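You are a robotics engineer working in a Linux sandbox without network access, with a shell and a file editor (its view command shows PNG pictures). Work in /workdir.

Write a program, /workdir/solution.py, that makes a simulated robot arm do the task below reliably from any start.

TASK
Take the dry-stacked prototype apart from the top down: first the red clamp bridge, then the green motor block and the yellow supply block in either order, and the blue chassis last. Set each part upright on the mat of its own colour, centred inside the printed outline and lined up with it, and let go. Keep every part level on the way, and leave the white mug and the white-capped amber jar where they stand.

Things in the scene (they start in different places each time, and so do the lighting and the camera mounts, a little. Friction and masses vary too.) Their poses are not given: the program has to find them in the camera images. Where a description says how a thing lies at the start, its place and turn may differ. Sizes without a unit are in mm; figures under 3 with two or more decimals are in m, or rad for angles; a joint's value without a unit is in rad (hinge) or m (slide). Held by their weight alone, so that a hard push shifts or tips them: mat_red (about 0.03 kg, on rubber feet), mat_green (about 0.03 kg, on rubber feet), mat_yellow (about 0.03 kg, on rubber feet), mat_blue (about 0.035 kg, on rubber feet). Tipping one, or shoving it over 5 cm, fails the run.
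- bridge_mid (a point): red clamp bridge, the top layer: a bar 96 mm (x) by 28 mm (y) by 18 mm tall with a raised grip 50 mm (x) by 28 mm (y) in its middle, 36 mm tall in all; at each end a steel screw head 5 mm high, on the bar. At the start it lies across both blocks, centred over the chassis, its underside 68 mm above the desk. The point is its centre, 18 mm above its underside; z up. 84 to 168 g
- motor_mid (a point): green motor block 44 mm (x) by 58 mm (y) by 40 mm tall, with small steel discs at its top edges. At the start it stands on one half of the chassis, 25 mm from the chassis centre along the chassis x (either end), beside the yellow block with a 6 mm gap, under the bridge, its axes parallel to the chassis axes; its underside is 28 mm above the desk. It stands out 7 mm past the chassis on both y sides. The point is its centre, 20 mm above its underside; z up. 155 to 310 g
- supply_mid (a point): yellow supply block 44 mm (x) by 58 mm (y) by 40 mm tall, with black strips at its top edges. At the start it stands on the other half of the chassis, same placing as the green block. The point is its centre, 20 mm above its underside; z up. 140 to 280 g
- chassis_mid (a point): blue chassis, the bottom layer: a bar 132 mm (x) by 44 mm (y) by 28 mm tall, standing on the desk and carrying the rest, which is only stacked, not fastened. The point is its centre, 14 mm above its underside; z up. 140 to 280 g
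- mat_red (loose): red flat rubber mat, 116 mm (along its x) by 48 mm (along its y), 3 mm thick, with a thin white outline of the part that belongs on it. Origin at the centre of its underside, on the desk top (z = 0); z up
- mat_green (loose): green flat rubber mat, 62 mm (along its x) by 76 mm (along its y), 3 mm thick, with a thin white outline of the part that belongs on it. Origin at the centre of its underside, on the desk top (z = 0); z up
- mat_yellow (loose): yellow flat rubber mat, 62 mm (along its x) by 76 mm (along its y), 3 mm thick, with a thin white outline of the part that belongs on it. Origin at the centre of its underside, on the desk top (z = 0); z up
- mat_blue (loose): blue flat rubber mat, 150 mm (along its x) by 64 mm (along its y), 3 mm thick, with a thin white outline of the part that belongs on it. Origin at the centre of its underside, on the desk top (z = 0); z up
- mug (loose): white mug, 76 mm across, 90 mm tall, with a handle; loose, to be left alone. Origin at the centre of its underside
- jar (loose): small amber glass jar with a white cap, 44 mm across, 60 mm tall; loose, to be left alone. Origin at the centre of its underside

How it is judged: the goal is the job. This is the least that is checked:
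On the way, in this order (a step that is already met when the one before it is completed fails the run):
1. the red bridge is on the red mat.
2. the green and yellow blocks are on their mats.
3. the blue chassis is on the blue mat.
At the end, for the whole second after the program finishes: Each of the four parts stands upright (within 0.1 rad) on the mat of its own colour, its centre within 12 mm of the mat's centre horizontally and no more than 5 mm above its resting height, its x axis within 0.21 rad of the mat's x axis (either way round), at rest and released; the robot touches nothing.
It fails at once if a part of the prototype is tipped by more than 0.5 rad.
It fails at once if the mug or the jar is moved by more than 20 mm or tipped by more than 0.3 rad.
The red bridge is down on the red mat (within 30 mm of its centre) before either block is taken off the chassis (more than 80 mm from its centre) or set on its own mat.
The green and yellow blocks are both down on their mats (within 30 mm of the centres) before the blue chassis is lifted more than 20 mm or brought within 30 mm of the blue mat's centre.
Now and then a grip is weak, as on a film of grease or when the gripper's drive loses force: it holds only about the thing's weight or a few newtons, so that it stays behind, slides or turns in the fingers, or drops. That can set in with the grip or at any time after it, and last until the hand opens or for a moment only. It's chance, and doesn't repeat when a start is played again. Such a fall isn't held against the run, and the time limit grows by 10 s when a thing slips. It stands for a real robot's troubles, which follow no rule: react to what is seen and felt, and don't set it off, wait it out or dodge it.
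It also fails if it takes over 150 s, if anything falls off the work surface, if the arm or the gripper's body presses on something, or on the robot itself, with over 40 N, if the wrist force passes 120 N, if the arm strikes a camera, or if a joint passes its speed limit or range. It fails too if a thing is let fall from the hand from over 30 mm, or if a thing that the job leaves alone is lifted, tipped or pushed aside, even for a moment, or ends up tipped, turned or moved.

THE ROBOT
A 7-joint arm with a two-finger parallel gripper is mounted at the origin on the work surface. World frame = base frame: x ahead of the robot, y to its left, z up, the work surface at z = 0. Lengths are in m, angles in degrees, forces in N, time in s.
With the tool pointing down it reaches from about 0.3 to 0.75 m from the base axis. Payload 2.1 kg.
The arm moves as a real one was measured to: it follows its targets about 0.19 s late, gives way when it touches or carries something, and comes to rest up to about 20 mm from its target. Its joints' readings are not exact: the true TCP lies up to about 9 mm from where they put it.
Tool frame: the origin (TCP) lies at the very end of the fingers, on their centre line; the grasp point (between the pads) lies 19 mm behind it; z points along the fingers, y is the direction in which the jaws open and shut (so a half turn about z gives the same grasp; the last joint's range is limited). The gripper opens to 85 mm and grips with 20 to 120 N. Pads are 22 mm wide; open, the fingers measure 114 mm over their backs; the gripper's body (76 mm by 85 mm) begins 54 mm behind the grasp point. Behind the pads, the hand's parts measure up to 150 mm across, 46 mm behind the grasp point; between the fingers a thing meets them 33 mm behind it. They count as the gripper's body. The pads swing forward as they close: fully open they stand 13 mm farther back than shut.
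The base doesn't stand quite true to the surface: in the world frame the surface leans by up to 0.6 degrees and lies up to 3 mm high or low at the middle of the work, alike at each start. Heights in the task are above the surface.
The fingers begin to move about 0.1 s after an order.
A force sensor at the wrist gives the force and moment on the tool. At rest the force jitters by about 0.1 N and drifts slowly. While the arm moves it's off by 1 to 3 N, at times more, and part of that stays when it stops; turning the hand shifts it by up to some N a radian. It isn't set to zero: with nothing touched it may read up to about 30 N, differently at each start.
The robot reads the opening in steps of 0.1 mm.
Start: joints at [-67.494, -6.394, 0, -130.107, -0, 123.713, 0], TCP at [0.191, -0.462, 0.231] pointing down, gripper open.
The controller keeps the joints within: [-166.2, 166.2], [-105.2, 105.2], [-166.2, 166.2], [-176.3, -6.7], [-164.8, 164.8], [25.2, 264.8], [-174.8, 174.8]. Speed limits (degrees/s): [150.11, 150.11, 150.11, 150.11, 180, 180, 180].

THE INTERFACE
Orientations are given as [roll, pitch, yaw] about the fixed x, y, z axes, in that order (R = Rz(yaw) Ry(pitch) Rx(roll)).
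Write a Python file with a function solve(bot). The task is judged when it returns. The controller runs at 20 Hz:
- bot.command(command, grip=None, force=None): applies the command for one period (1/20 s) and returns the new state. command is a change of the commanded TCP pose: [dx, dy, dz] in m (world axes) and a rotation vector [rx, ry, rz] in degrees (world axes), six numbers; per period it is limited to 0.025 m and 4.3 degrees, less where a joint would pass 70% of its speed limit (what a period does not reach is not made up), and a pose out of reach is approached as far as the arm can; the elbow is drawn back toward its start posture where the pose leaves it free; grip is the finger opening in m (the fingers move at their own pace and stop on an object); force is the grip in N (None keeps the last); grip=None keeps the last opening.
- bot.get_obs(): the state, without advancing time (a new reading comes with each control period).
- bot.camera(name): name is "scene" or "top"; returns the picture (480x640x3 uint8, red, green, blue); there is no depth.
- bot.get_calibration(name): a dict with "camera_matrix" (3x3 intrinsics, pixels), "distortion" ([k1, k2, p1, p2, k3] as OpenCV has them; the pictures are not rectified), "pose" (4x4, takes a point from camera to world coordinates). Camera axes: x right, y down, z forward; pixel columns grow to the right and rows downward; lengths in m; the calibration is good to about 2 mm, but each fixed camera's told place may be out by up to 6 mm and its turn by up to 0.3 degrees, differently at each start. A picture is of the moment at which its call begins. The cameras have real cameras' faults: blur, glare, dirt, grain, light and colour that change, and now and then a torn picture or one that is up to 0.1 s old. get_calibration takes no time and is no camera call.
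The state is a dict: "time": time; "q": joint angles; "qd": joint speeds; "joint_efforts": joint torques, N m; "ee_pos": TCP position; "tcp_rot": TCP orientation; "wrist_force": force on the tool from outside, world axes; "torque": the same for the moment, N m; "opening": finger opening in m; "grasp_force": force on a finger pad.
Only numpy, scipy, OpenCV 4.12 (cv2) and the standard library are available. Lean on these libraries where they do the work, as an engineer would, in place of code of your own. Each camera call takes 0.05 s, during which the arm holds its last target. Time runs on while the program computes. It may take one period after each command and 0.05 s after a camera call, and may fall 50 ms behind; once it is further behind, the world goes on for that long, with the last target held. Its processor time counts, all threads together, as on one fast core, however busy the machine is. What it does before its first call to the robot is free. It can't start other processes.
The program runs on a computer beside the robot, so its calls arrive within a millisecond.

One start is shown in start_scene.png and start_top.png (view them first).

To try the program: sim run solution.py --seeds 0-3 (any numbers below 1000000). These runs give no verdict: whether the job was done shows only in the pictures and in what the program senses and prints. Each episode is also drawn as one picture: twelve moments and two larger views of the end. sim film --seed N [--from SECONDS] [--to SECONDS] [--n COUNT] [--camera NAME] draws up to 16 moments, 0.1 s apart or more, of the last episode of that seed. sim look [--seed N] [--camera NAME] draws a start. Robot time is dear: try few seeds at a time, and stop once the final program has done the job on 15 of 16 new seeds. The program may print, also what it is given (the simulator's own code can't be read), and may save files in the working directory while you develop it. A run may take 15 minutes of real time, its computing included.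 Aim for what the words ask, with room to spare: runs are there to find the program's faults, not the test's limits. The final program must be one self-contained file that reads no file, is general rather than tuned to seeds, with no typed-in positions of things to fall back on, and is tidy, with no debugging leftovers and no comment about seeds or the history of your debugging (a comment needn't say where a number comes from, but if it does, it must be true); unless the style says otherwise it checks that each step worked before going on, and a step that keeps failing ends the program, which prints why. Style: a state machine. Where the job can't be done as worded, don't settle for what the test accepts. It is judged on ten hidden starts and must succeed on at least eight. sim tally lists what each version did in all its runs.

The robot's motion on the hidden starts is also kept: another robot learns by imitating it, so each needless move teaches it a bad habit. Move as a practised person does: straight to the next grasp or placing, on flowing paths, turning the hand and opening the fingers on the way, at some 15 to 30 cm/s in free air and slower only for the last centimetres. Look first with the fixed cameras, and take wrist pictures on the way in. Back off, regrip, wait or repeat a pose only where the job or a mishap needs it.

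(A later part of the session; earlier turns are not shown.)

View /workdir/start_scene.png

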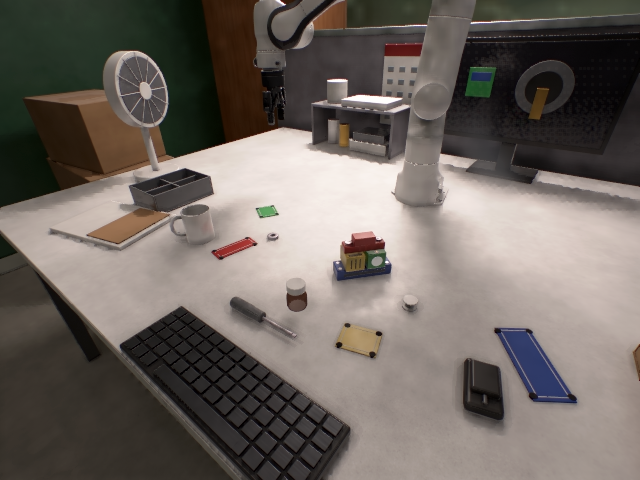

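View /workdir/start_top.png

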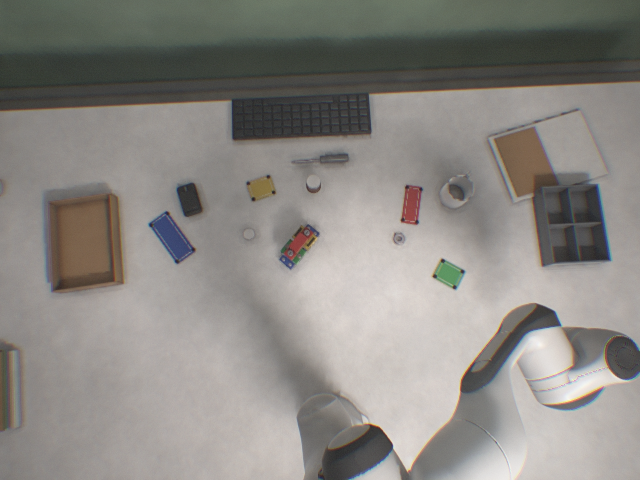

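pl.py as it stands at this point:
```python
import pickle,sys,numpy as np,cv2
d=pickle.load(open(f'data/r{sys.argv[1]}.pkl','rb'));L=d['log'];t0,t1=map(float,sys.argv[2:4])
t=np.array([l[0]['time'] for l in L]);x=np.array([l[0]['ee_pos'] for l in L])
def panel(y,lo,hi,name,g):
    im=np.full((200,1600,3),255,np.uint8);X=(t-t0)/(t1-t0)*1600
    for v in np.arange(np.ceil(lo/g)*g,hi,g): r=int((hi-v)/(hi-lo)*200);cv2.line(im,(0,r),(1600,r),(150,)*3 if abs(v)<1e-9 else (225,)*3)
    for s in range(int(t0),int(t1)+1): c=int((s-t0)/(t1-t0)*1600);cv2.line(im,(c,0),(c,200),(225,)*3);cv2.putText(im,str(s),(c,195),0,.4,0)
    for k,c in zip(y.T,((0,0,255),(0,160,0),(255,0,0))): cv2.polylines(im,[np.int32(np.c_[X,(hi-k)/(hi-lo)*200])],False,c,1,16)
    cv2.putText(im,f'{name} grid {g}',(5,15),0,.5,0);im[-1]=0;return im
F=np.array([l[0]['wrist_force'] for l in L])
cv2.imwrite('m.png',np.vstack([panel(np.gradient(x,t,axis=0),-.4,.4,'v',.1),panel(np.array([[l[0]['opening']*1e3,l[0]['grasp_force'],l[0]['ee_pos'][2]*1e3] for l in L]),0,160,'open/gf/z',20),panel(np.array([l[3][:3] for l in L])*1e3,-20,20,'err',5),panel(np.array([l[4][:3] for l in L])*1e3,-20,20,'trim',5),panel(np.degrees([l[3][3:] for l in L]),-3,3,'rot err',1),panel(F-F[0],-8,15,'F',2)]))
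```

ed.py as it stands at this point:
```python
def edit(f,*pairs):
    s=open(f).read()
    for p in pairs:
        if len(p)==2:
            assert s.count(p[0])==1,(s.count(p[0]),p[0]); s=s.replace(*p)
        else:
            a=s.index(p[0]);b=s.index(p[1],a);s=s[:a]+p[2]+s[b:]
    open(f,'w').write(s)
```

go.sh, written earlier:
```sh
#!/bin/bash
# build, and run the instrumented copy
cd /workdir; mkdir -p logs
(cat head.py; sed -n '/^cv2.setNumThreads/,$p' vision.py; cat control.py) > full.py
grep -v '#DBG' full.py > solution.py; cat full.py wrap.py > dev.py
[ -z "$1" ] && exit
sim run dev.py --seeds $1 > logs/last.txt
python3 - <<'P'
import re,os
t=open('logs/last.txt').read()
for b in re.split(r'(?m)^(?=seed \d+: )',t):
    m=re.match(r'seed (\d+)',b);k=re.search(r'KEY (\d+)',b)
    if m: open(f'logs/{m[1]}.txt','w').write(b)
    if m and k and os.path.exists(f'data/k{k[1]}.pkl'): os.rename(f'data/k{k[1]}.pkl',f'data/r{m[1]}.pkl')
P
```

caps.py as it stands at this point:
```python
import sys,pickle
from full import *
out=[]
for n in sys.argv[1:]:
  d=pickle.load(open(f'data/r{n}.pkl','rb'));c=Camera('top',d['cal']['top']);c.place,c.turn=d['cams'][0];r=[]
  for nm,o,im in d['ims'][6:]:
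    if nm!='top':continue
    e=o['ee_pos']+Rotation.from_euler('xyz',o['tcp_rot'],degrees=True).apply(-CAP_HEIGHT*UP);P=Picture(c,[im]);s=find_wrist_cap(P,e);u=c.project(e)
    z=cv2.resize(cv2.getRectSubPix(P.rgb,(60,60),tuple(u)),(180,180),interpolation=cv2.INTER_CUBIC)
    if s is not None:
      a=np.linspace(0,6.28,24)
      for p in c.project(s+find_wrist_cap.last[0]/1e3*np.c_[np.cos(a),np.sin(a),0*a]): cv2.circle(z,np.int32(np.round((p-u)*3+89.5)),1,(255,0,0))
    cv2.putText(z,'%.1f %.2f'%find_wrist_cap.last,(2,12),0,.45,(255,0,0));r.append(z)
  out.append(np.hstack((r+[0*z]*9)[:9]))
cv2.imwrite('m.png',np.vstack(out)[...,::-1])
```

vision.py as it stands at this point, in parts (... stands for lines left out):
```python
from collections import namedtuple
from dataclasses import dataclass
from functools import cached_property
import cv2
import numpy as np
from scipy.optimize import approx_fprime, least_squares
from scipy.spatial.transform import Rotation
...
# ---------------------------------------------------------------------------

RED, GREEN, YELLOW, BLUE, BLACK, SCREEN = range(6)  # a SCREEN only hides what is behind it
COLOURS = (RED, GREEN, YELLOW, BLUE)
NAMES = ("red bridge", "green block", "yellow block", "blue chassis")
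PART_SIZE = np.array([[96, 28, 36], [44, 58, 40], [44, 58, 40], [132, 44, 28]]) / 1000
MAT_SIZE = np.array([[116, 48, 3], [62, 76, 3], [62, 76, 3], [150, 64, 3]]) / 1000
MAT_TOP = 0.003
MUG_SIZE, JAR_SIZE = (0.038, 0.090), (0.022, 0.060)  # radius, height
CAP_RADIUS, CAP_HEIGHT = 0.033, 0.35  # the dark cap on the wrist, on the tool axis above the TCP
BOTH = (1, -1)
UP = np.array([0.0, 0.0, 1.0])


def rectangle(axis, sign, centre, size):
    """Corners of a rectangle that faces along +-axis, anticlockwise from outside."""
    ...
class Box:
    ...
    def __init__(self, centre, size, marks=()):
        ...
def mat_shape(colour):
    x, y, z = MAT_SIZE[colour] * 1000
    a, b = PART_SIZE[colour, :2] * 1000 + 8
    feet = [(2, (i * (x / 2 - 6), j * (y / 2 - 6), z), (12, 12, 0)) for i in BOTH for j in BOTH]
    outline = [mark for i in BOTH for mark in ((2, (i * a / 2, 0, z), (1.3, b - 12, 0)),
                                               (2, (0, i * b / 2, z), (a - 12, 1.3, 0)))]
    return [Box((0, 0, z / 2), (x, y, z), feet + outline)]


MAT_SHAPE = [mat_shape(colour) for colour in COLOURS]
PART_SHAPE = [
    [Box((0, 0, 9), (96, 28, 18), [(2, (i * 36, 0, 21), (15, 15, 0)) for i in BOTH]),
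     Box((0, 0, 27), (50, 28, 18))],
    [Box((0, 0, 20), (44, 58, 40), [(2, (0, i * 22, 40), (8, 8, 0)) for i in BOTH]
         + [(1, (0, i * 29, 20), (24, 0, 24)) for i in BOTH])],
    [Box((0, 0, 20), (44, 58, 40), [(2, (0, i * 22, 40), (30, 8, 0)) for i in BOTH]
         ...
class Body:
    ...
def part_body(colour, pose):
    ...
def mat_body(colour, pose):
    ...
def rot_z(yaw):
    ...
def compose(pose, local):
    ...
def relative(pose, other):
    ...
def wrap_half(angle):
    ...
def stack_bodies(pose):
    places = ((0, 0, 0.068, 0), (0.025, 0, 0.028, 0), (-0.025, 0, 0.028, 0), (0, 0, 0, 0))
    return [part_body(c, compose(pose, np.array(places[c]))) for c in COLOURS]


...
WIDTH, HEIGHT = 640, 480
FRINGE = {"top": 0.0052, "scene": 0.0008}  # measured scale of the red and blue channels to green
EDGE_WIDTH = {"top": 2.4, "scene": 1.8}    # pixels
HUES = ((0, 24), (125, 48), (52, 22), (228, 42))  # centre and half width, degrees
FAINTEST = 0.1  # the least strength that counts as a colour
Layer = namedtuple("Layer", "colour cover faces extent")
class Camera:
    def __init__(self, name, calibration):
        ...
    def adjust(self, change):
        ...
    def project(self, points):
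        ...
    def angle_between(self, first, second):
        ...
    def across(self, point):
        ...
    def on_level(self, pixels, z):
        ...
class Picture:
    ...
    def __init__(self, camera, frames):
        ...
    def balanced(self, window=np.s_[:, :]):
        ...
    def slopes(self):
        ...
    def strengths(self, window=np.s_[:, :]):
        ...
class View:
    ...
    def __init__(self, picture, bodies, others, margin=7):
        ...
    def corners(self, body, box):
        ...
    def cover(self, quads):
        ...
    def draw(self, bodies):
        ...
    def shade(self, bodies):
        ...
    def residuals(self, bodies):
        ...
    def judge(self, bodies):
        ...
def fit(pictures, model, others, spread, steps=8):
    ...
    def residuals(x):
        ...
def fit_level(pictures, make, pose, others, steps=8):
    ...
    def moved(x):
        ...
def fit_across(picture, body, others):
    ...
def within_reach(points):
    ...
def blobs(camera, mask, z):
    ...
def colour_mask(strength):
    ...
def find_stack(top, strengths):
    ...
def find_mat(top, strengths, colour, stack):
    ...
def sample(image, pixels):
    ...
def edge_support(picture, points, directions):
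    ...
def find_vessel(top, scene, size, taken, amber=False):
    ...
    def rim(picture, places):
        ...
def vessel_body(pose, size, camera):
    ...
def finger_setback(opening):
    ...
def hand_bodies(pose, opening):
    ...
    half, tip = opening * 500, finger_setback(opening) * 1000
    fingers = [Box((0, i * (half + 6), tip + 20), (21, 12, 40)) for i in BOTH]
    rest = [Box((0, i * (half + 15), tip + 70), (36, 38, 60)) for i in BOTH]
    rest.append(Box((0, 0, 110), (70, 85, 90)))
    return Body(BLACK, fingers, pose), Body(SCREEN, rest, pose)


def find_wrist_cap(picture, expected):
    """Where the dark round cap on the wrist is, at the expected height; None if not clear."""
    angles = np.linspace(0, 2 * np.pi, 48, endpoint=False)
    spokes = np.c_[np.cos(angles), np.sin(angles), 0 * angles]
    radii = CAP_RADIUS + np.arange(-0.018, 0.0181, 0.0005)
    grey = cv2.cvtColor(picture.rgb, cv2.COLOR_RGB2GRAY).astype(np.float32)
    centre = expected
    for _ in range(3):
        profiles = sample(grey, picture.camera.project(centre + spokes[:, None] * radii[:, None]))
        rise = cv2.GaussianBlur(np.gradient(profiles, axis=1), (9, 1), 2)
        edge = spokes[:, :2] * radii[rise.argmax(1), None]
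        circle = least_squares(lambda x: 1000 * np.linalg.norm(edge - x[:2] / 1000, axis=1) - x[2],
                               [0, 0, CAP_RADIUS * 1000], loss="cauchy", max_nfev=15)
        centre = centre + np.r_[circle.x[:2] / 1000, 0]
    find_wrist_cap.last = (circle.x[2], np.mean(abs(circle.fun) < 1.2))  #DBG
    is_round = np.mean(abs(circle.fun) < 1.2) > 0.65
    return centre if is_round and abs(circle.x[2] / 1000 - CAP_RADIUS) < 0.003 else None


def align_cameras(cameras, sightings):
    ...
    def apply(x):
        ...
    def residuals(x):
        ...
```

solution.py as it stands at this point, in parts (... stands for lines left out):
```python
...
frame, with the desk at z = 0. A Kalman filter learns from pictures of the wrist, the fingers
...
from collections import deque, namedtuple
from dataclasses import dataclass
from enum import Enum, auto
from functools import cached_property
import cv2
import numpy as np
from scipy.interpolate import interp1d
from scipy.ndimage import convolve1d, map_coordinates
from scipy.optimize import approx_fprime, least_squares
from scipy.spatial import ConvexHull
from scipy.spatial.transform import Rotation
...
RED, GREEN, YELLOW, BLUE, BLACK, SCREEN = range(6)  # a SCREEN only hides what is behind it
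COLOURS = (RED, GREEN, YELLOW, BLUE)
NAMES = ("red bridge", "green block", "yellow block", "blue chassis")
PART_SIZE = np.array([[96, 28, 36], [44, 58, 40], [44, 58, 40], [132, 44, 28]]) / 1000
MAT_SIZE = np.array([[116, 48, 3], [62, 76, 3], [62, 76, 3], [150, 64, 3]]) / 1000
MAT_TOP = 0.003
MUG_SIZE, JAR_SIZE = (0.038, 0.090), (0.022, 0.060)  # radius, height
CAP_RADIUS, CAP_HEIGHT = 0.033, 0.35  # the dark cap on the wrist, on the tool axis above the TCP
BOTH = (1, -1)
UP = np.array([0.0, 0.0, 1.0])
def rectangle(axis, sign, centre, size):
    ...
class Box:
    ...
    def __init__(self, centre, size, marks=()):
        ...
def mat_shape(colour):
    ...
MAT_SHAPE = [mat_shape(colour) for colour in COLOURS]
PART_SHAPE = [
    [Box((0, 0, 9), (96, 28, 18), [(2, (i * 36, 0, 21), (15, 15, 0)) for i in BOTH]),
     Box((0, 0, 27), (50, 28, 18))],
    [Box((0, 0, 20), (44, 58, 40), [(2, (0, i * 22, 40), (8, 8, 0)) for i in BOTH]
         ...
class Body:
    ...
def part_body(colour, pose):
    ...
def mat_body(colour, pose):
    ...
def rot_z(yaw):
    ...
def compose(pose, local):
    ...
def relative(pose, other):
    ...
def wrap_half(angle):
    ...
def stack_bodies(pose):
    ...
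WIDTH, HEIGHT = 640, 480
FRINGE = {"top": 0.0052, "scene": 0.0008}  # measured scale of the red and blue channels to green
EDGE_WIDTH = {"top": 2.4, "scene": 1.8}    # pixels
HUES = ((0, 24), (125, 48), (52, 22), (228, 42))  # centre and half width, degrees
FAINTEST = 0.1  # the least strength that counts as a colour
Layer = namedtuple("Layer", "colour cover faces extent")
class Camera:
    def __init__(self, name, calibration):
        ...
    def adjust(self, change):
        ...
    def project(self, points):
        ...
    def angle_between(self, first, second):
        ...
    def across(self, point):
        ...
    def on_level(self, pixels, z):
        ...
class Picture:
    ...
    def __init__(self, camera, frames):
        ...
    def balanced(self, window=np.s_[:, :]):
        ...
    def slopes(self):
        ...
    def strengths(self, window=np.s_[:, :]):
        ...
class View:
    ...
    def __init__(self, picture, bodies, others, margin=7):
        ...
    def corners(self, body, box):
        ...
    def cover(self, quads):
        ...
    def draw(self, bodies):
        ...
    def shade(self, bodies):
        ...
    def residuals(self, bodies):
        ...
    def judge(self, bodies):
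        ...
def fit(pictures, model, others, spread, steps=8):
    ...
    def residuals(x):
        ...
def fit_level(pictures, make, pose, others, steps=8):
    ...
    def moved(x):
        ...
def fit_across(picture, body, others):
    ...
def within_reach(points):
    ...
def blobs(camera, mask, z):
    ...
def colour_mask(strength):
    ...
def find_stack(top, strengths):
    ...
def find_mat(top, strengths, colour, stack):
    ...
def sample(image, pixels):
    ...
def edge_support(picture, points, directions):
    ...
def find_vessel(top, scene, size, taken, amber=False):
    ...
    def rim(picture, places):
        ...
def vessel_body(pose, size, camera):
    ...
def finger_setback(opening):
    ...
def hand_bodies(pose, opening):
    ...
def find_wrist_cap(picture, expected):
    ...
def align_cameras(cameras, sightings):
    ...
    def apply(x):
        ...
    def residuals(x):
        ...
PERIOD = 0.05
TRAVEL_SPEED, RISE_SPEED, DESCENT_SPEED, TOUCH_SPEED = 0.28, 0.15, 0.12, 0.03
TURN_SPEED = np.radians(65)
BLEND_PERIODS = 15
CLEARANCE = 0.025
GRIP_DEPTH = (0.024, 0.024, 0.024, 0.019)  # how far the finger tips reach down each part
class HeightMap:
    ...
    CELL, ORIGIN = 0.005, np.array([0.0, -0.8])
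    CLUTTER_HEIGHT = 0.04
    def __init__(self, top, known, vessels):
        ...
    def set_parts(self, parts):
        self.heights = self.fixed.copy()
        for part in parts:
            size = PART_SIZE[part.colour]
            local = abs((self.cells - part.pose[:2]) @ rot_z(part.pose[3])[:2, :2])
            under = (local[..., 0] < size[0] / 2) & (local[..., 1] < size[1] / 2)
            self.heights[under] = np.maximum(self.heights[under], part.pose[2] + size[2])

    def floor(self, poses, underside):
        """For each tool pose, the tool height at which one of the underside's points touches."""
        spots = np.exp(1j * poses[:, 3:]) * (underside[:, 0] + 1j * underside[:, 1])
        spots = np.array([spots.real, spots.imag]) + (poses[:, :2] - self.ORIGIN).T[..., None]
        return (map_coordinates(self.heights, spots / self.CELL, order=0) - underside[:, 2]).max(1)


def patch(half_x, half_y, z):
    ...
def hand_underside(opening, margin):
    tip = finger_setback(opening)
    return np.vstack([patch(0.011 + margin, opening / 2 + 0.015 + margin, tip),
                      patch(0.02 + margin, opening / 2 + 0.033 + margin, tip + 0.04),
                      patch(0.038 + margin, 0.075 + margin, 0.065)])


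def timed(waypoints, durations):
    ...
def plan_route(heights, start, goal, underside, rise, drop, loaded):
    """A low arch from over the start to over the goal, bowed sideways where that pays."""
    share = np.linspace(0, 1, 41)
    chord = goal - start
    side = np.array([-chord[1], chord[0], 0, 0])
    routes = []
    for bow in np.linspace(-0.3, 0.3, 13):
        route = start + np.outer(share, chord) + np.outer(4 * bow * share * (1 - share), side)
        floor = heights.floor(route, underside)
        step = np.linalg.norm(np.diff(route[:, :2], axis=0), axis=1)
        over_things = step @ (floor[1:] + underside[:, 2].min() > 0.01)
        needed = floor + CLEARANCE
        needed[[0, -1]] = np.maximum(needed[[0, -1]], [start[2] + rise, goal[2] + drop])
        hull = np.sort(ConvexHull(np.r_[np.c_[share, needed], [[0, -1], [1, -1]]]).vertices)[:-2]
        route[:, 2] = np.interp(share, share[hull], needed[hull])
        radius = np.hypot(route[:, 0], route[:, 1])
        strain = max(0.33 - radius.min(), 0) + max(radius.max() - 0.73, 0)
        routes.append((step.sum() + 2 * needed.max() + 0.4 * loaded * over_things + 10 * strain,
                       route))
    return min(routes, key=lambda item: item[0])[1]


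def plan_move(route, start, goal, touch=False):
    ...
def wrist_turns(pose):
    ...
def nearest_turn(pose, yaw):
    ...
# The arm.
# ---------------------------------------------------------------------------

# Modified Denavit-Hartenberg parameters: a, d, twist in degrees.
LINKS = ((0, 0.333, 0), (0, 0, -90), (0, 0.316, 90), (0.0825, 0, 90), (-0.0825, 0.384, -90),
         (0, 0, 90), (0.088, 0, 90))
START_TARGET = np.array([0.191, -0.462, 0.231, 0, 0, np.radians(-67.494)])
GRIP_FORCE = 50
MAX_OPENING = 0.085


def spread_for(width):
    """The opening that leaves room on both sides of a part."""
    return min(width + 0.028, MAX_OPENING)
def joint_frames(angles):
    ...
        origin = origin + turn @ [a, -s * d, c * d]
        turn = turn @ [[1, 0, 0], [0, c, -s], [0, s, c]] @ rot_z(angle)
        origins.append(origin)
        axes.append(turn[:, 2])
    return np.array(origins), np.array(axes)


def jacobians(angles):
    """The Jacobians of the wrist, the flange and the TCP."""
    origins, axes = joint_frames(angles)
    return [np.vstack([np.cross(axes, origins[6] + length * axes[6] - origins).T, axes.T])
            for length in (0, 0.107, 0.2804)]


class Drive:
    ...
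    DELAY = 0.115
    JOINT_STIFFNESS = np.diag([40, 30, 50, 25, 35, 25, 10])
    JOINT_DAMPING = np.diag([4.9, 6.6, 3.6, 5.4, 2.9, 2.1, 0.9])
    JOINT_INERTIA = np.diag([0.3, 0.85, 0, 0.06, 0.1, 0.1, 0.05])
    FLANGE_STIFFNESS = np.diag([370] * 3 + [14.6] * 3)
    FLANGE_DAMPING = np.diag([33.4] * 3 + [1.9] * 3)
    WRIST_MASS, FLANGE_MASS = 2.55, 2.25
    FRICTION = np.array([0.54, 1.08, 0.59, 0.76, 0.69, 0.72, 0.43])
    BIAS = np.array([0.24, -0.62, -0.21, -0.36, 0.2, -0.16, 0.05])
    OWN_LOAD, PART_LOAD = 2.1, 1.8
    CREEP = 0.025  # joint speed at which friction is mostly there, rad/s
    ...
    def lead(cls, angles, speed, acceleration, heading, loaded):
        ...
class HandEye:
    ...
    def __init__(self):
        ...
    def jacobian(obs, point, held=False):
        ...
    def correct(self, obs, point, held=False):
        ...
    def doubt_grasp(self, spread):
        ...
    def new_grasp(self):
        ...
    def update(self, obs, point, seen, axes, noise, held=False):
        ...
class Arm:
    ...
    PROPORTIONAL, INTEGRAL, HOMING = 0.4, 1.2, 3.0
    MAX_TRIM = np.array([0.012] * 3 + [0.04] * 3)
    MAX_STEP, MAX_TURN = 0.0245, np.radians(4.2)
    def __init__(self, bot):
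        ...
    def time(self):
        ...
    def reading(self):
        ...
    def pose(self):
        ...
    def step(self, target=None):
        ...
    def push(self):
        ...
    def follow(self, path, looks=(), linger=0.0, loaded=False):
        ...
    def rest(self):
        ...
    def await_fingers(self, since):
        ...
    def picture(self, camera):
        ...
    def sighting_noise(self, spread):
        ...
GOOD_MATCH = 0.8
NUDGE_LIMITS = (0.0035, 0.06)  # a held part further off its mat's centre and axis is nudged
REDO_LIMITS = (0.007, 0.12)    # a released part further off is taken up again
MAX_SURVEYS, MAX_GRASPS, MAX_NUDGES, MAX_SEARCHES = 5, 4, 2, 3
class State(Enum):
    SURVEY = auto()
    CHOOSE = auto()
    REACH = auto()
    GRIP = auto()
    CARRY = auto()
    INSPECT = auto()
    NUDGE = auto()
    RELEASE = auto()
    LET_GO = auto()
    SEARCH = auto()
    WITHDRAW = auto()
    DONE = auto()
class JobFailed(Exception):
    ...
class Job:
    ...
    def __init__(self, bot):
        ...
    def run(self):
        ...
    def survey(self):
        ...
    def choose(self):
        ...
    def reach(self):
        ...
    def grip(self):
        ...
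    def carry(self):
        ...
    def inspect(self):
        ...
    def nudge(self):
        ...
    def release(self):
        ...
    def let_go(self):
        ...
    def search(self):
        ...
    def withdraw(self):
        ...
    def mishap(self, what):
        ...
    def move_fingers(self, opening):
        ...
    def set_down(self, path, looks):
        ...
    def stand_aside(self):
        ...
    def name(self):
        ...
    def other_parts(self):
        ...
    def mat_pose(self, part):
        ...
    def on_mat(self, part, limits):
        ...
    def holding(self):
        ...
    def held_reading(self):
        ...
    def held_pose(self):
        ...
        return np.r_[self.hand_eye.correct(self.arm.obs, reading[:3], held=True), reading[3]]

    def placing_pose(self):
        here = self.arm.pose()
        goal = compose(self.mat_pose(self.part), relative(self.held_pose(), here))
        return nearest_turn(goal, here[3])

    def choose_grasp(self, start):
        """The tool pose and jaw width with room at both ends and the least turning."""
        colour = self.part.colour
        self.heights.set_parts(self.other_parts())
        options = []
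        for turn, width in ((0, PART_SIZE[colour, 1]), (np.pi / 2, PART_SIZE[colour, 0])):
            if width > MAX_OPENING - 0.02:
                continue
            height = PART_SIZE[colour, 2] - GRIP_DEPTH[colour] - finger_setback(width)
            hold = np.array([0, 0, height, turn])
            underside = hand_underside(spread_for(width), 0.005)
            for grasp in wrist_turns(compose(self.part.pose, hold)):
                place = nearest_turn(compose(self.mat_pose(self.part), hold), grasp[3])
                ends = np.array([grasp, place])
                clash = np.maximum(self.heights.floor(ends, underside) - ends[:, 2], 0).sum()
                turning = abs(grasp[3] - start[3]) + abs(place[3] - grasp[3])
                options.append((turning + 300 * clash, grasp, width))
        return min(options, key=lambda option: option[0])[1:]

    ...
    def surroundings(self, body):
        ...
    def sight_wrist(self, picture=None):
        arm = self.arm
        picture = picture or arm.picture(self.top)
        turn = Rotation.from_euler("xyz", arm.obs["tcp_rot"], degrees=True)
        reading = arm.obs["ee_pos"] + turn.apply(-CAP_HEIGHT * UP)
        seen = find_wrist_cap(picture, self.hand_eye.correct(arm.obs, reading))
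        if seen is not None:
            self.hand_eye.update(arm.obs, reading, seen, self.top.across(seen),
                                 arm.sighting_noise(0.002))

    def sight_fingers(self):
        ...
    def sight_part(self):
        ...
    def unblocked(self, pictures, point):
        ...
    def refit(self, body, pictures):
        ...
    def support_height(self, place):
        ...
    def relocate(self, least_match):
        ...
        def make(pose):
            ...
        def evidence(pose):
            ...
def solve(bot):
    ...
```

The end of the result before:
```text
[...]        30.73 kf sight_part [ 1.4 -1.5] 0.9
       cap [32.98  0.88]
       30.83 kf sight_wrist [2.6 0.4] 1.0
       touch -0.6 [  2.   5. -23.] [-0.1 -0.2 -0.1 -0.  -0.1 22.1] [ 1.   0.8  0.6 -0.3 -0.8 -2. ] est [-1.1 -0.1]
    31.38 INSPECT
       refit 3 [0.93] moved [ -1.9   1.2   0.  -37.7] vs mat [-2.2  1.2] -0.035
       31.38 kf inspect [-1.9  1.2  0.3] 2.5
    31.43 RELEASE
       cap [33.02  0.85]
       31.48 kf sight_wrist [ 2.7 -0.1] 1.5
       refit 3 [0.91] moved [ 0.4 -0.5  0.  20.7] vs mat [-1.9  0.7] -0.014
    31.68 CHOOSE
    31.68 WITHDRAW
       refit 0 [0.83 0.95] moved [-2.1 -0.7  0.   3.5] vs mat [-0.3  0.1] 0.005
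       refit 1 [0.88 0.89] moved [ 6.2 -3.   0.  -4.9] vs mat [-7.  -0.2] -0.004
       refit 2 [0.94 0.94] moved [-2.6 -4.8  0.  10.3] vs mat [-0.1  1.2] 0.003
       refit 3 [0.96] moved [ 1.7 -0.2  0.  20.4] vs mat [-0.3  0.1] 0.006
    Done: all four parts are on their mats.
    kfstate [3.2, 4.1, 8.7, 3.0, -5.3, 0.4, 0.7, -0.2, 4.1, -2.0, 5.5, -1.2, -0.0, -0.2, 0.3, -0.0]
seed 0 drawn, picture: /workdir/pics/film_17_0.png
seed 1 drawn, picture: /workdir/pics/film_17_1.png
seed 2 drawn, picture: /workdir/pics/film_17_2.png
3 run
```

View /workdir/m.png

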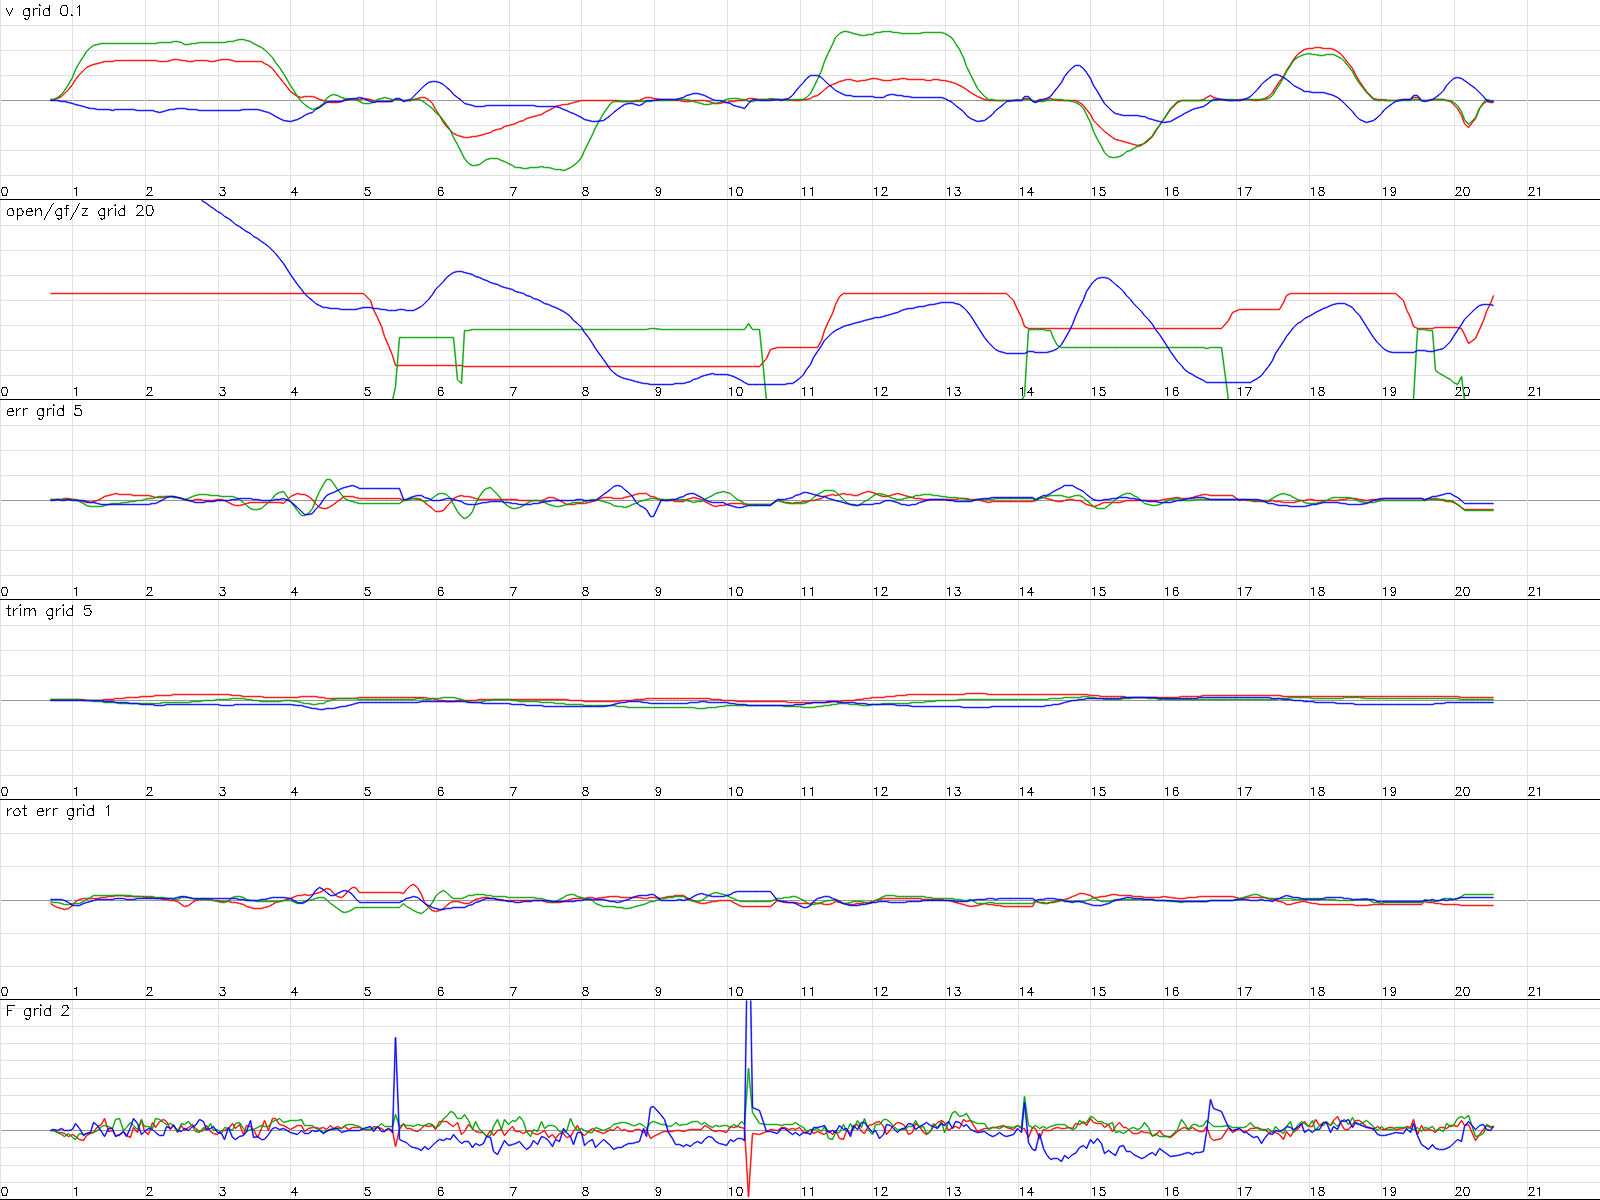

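```bash
cd /workdir; cat > crops.py <<'E'
import sys,pickle
from full import *
out=[]
for a in sys.argv[1:]:
  n,t0,t1=a.split(':')
  d=pickle.load(open(f'data/r{n}.pkl','rb'));c=Camera('scene',d['cal']['scene']);c.place,c.turn=d['cams'][1]
  for nm,o,im in d['ims'][6:]:
    if nm!='scene' or not float(t0)<o['time']<float(t1):continue
    h=int(70/np.linalg.norm(o['ee_pos']-c.place))
    z=cv2.resize(cv2.getRectSubPix(im,(h,h),tuple(c.project(o['ee_pos']))),(300,300),interpolation=cv2.INTER_CUBIC)
    cv2.putText(z,'%s %.2f'%(n,o['time']),(2,12),0,.45,(255,0,0));out.append(z)
out+=[0*z]*(-len(out)%5)
cv2.imwrite('c.png',np.vstack([np.hstack(out[i:i+5]) for i in range(0,len(out),5)])[...,::-1])
E
python3 crops.py 0:0:10 1:8:11 2:14:19.5 2:24:27; python3 pl.py 0 2 10; sim film --seed 0 --from 8.4 --to 9.2 --n 6 --camera scene
```

View /workdir/c.png

View /workdir/m.png

```text
picture: /workdir/pics/part_0_0.png
```

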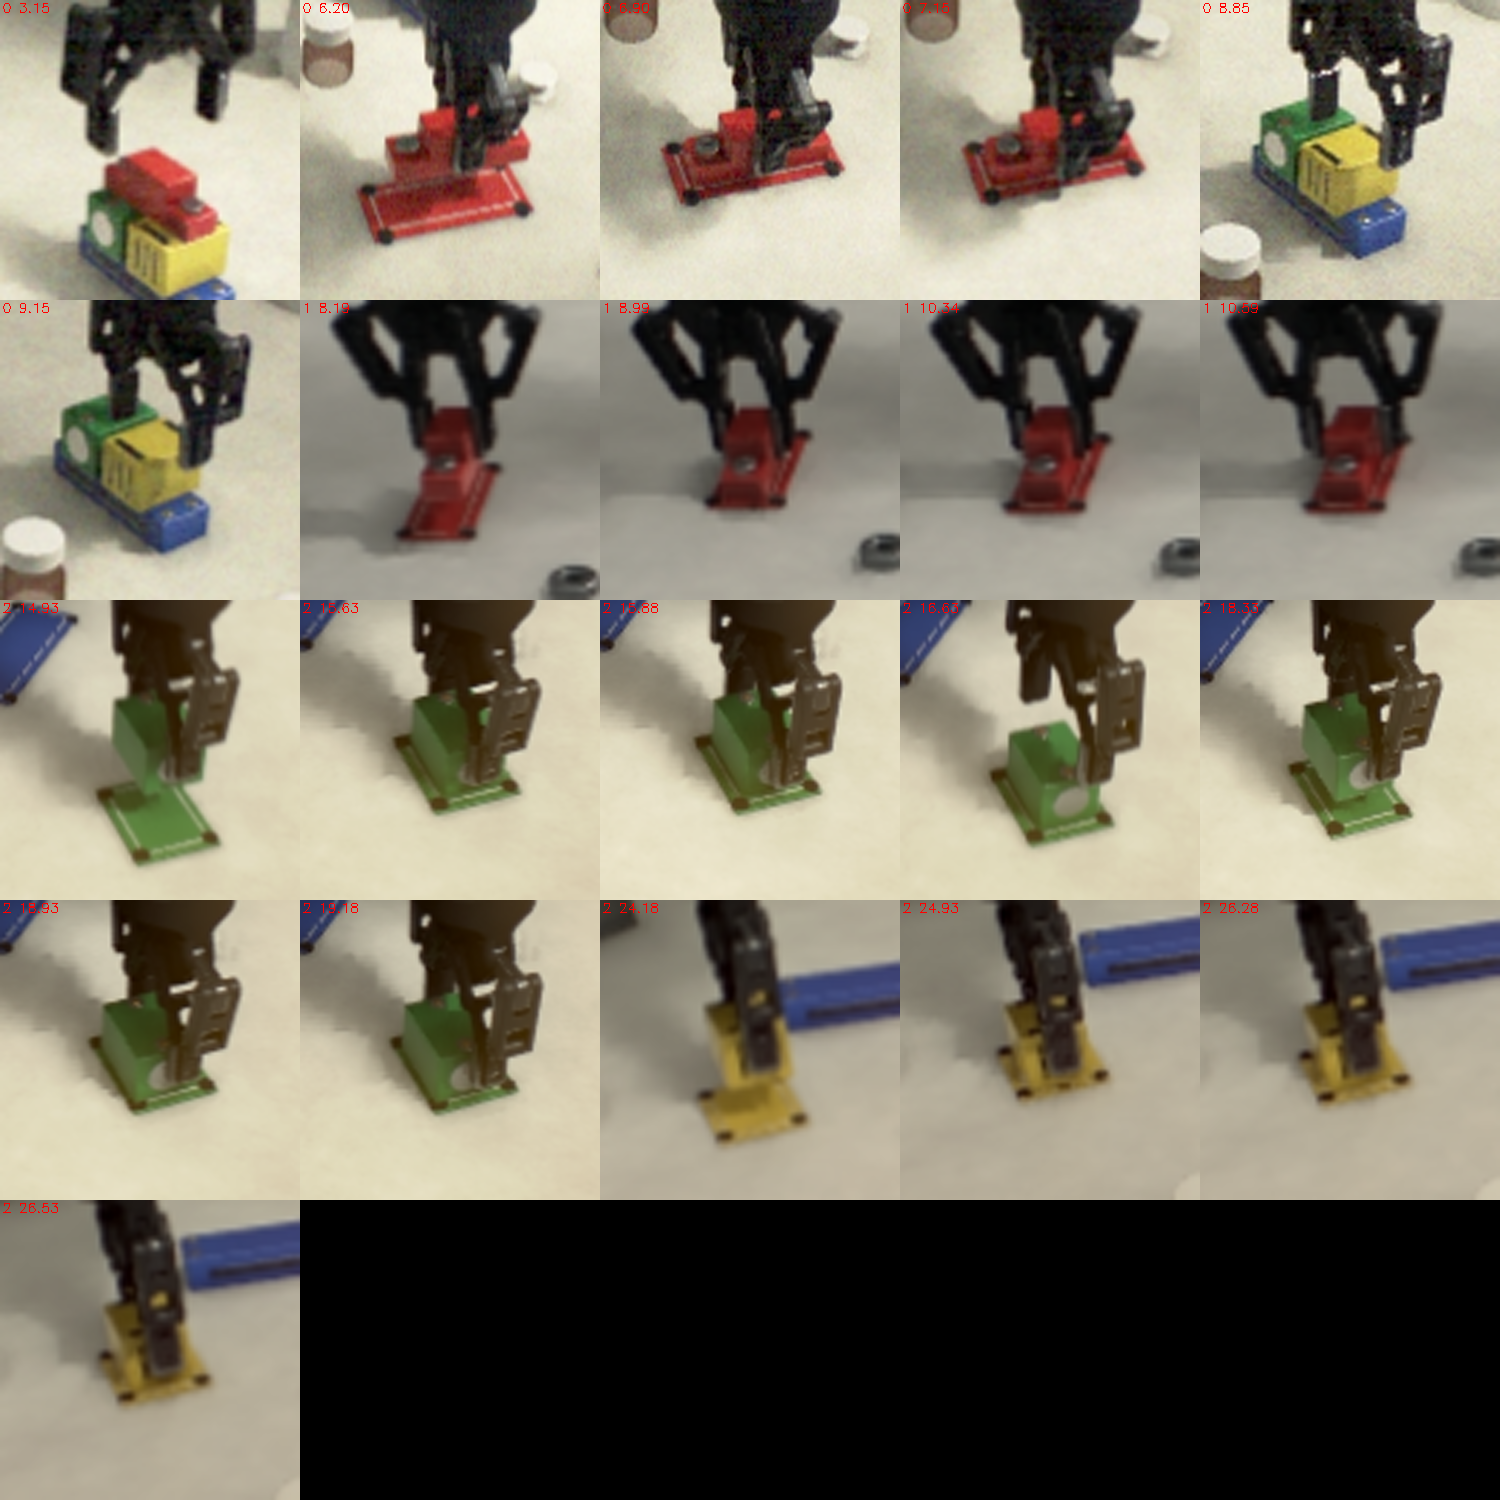

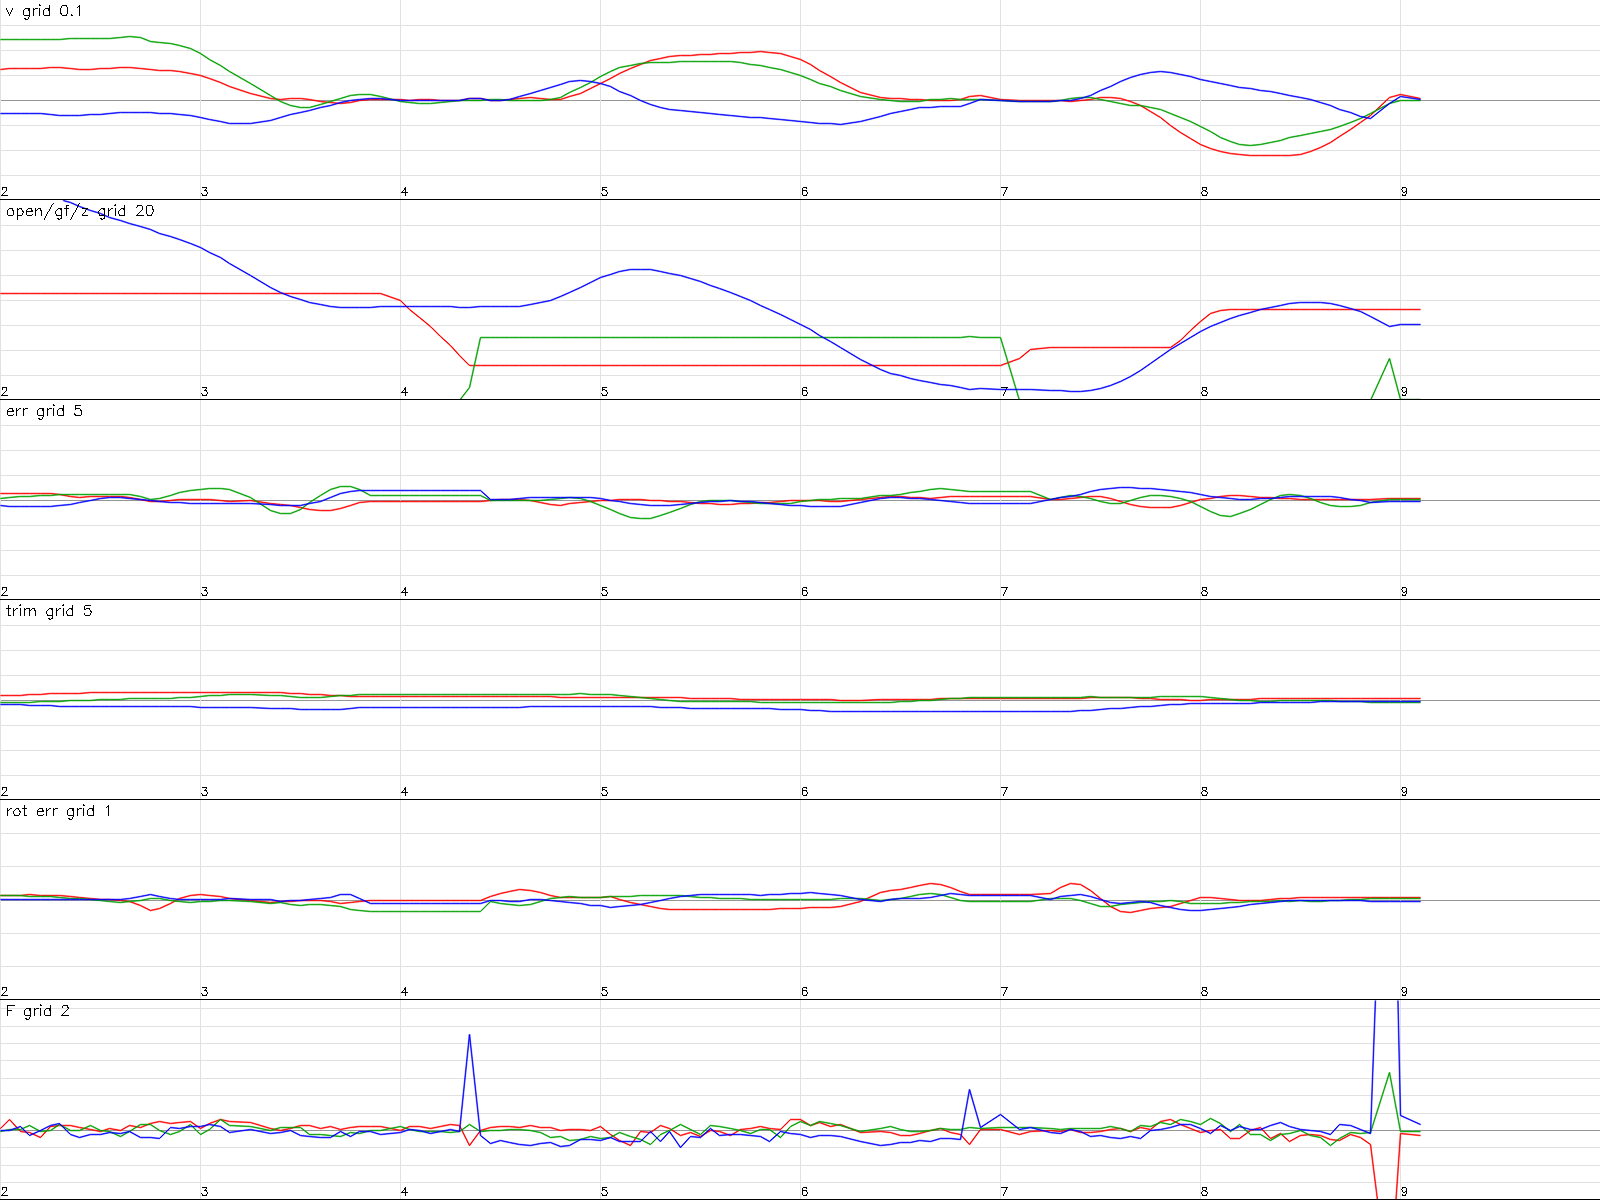

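```bash
cd /workdir; cat > fin.py <<'E'
import sys,pickle
from full import *
out=[];np.set_printoptions(precision=1,suppress=True)
for n in sys.argv[1:]:
  d=pickle.load(open(f'data/r{n}.pkl','rb'));row=[];txt=['']*4
  for k,name in enumerate(('top','scene')):
    c=Camera(name,d['cal'][name]);c.place,c.turn=d['cams'][k]
    _,o,im=[x for x in d['ims'] if x[0]==name][-1];P=Picture(c,[im])
    for col in COLOURS:
      m=d['mats'][col];p=m+[0,0,.003,0]
      oth=[mat_body(col,m),*hand_bodies(np.r_[o['ee_pos'],np.radians(o['tcp_rot'][2])],o['opening'])]+[vessel_body(v,s,c) for v,s in zip(d['ves'],(MUG_SIZE,JAR_SIZE))]+[part_body(i,d['parts'][i]) for i in COLOURS if i!=col]
      q,mm=fit_level([P],lambda p:[part_body(col,p)],p,oth,20);txt[col]+=f' {relative(p,q)[:2]*1e3} {mm[0]:.2f}'
      u=c.project(m[:3]+[0,0,.015]);h=int((.17 if col in(0,3) else .125)*c.matrix[0,0]/((m[:3]-c.place)@c.turn[:,2]));f=200/h
      z=cv2.resize(cv2.getRectSubPix(P.rgb,(h,h),tuple(u)),(200,200),interpolation=cv2.INTER_CUBIC);z=np.uint8(np.clip(z*(220/np.percentile(z,90)),0,255))
      for b in PART_SHAPE[col]:
        for w in c.project(b.quads[4]@rot_z(p[3]).T+p[:3]): cv2.circle(z,np.int32(np.round((w-u)*f+99.5)),2,(255,0,255),-1)
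      row.append(z)
  print(n,*txt,sep=' |');out.append(np.hstack(row))
cv2.imwrite('c.png',np.vstack(out)[...,::-1])
E
cp data/id1.pkl data/r1a.pkl; python3 fin.py 2 1a; python3 caps.py 0 1 2
```

View /workdir/c.png

View /workdir/m.png

```text
2 | [ 2.1 -0.3] 0.85 [-1.5 -0.3] 0.95 | [-4.9  1.6] 0.90 [-7.4 -0.8] 0.89 | [0.4 1.7] 0.94 [-0.7 -1.2] 0.95 | [3.  2.2] 0.00 [-0.1  0. ] 0.96
1a | [0.8 0.3] 0.91 [2.6 0.3] 0.97 | [ 0.2 -2.6] 0.96 [-2.  -4.9] 0.95 | [-1.1  0.8] 0.95 [-1.9  0.8] 0.95 | [-6.8 -0.7] 0.00 [0.9 1.6] 0.96
```

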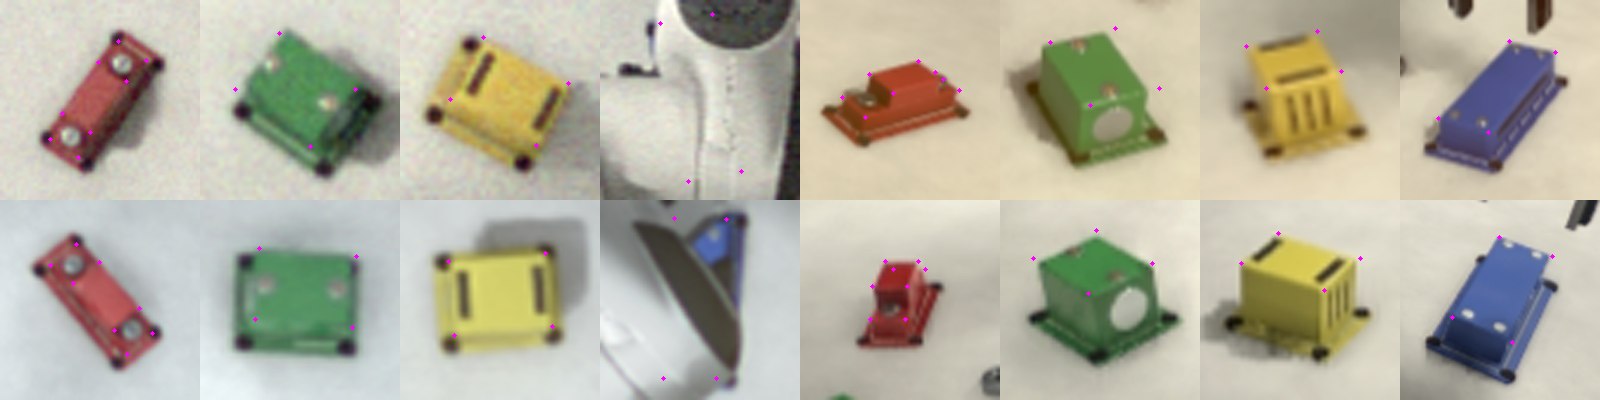

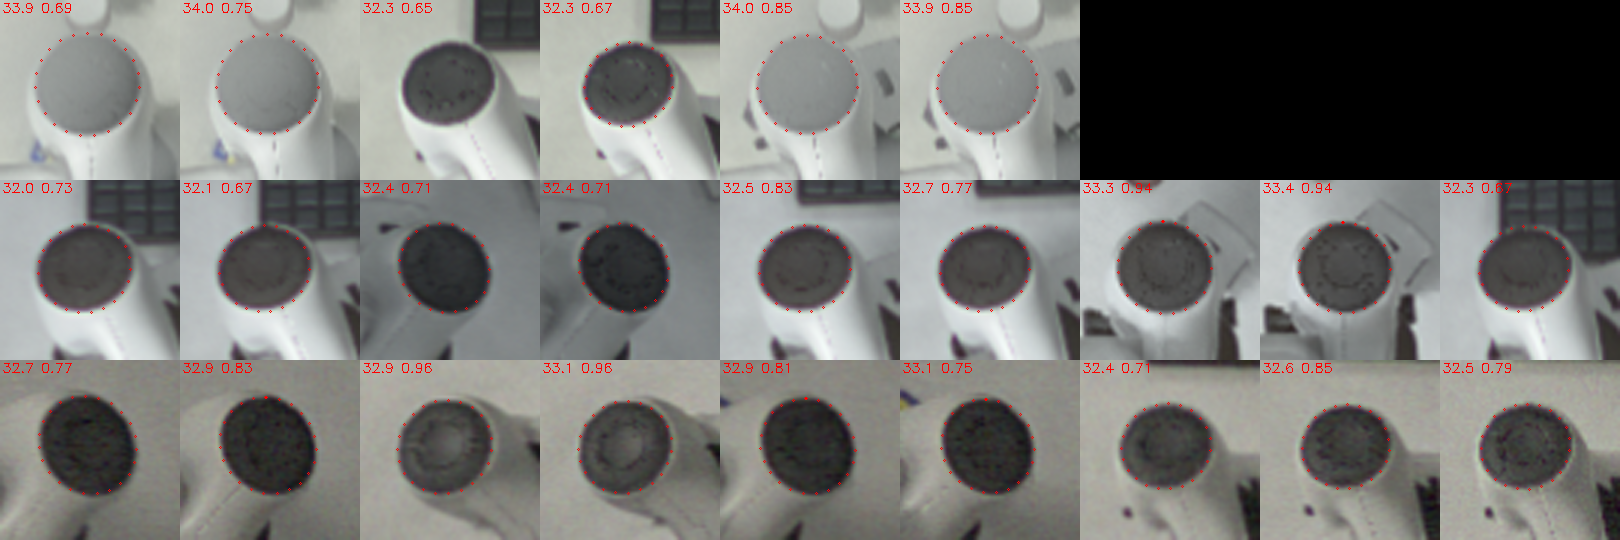

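```bash
cd /workdir; python3 - <<'E'
from ed import edit
edit('vision.py',('def find_wrist_cap','    radii =','''def find_wrist_cap(picture, expected, plane):
    """Where the dark round cap on the wrist is, in the plane of two axes; None if not clear."""
    angles = np.linspace(0, 2 * np.pi, 48, endpoint=False)
    ring = np.c_[np.cos(angles), np.sin(angles)]
    spokes = ring @ plane
'''),("spokes[:, :2] * radii","ring * radii"),("np.r_[circle.x[:2] / 1000, 0]","circle.x[:2] / 1000 @ plane"),
("(0, i * 22, 40), (30, 8, 0)","(0, i * 23, 40), (28, 7, 0)"),
("MAT_TOP = 0.003\n","MAT_TOP = 0.003\nSTACK_LEVELS = (0, 0.028, 0.068)\n"),
("    places = ((0, 0, 0.068, 0), (0.025, 0, 0.028, 0), (-0.025, 0, 0.028, 0), (0, 0, 0, 0))","    low, middle, high = STACK_LEVELS\n    places = ((0, 0, high, 0), (0.025, 0, middle, 0), (-0.025, 0, middle, 0), (0, 0, low, 0))"),
("CAP_RADIUS, CAP_HEIGHT = 0.033, 0.35  # the dark cap on the wrist, on the tool axis above the TCP","CAP_RADIUS = 0.033  # of the dark cap on top of the wrist"))
edit('control.py',("def jacobians",'''def wrist_cap(angles):
    """The centre of the cap on the wrist and two axes in its plane."""
    origins, axes = joint_frames(angles)
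    outward, up = (origins[6] - origins[5]) / LINKS[6][0], -axes[6]
    slope = np.cos(CAP_TILT) * outward - np.sin(CAP_TILT) * up
    return origins[6] + CAP_OUTWARD * outward + CAP_UP * up, np.array([slope, axes[5]])


def jacobians'''),
("GRIP_FORCE = 50","CAP_OUTWARD, CAP_UP, CAP_TILT = 0.0, 0.07, 0.2  # from the last joint; fitted to pictures\nGRIP_FORCE = 50"),
('        turn = Rotation.from_euler("xyz", arm.obs','        print("   cap"','''        reading, plane = wrist_cap(arm.obs["q"])
        seen = find_wrist_cap(picture, self.hand_eye.correct(arm.obs, reading), plane)
'''),
('''    def floor(self, poses, underside):
        """For each tool pose, the tool height at which one of the underside's points touches."""''','''    def floors(self, poses, underside):
        """For each tool pose and each point of the underside, the tool height at which it touches."""'''),
("return (map_coordinates(self.heights, spots / self.CELL, order=0) - underside[:, 2]).max(1)","return map_coordinates(self.heights, spots / self.CELL, order=0) - underside[:, 2]"),
("heights.floor(route, underside)","heights.floors(route, underside).max(1)"),
("patch(0.038 + margin, 0.075 + margin, 0.065)])","patch(0.02 + margin, 0.075 + margin, 0.065),\n                      patch(0.038 + margin, 0.043 + margin, 0.073)])"),
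("                clash = np.max","        return min(options",'''                clashes = np.sum(self.heights.floors(ends, underside) > ends[:, 2:3])
                turning = abs(grasp[3] - start[3]) + abs(place[3] - grasp[3])
                options.append((turning + 0.3 * clashes, grasp, width))
'''),
("            if width > MAX_OPENING - 0.02:\n","            if turn and (width > MAX_OPENING - 0.02 or self.has_neighbour()):\n"),
("    def choose_grasp",'''    def has_neighbour(self):
        """Whether the other block stands too close along the part's x for a finger to go between."""
        offsets = [abs(relative(self.part.pose, other.pose)[:3]) for other in self.other_parts()]
        return any(np.all(offset < (0.085, 0.04, 0.01)) for offset in offsets)

    def choose_grasp'''))
E
./go.sh; cat > ct.py <<'E'
import pickle,full
from full import *
D=[]
for n in('0','1','2'):
  d=pickle.load(open(f'data/r{n}.pkl','rb'));c=Camera('top',d['cal']['top']);c.place,c.turn=d['cams'][0]
  D+=[(o,Picture(c,[im])) for nm,o,im in d['ims'][6:] if nm=='top']
for t in(0,.1,.15,.2,.25,.3,.35):
  full.CAP_TILT=t;r=[]
  for o,P in D: find_wrist_cap(P,*wrist_cap(o['q']));r.append(find_wrist_cap.last)
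  print(t,np.mean(r,0),np.std(r,0))
E
python3 ct.py
```

```text
0 [32.78181306  0.76869658] [0.50563615 0.0910912 ]
0.1 [33.43348734  0.92681624] [0.34500841 0.06899509]
0.15 [33.78862628  0.94871795] [0.28517976 0.0607567 ]
0.2 [34.19222541  0.93162393] [0.21787647 0.06257985]
0.25 [34.61515209  0.85042735] [0.26722551 0.06636413]
0.3 [35.04718064  0.70833333] [0.35154203 0.0672186 ]
0.35 [35.47146622  0.5133547 ] [0.41750761 0.09833994]
```

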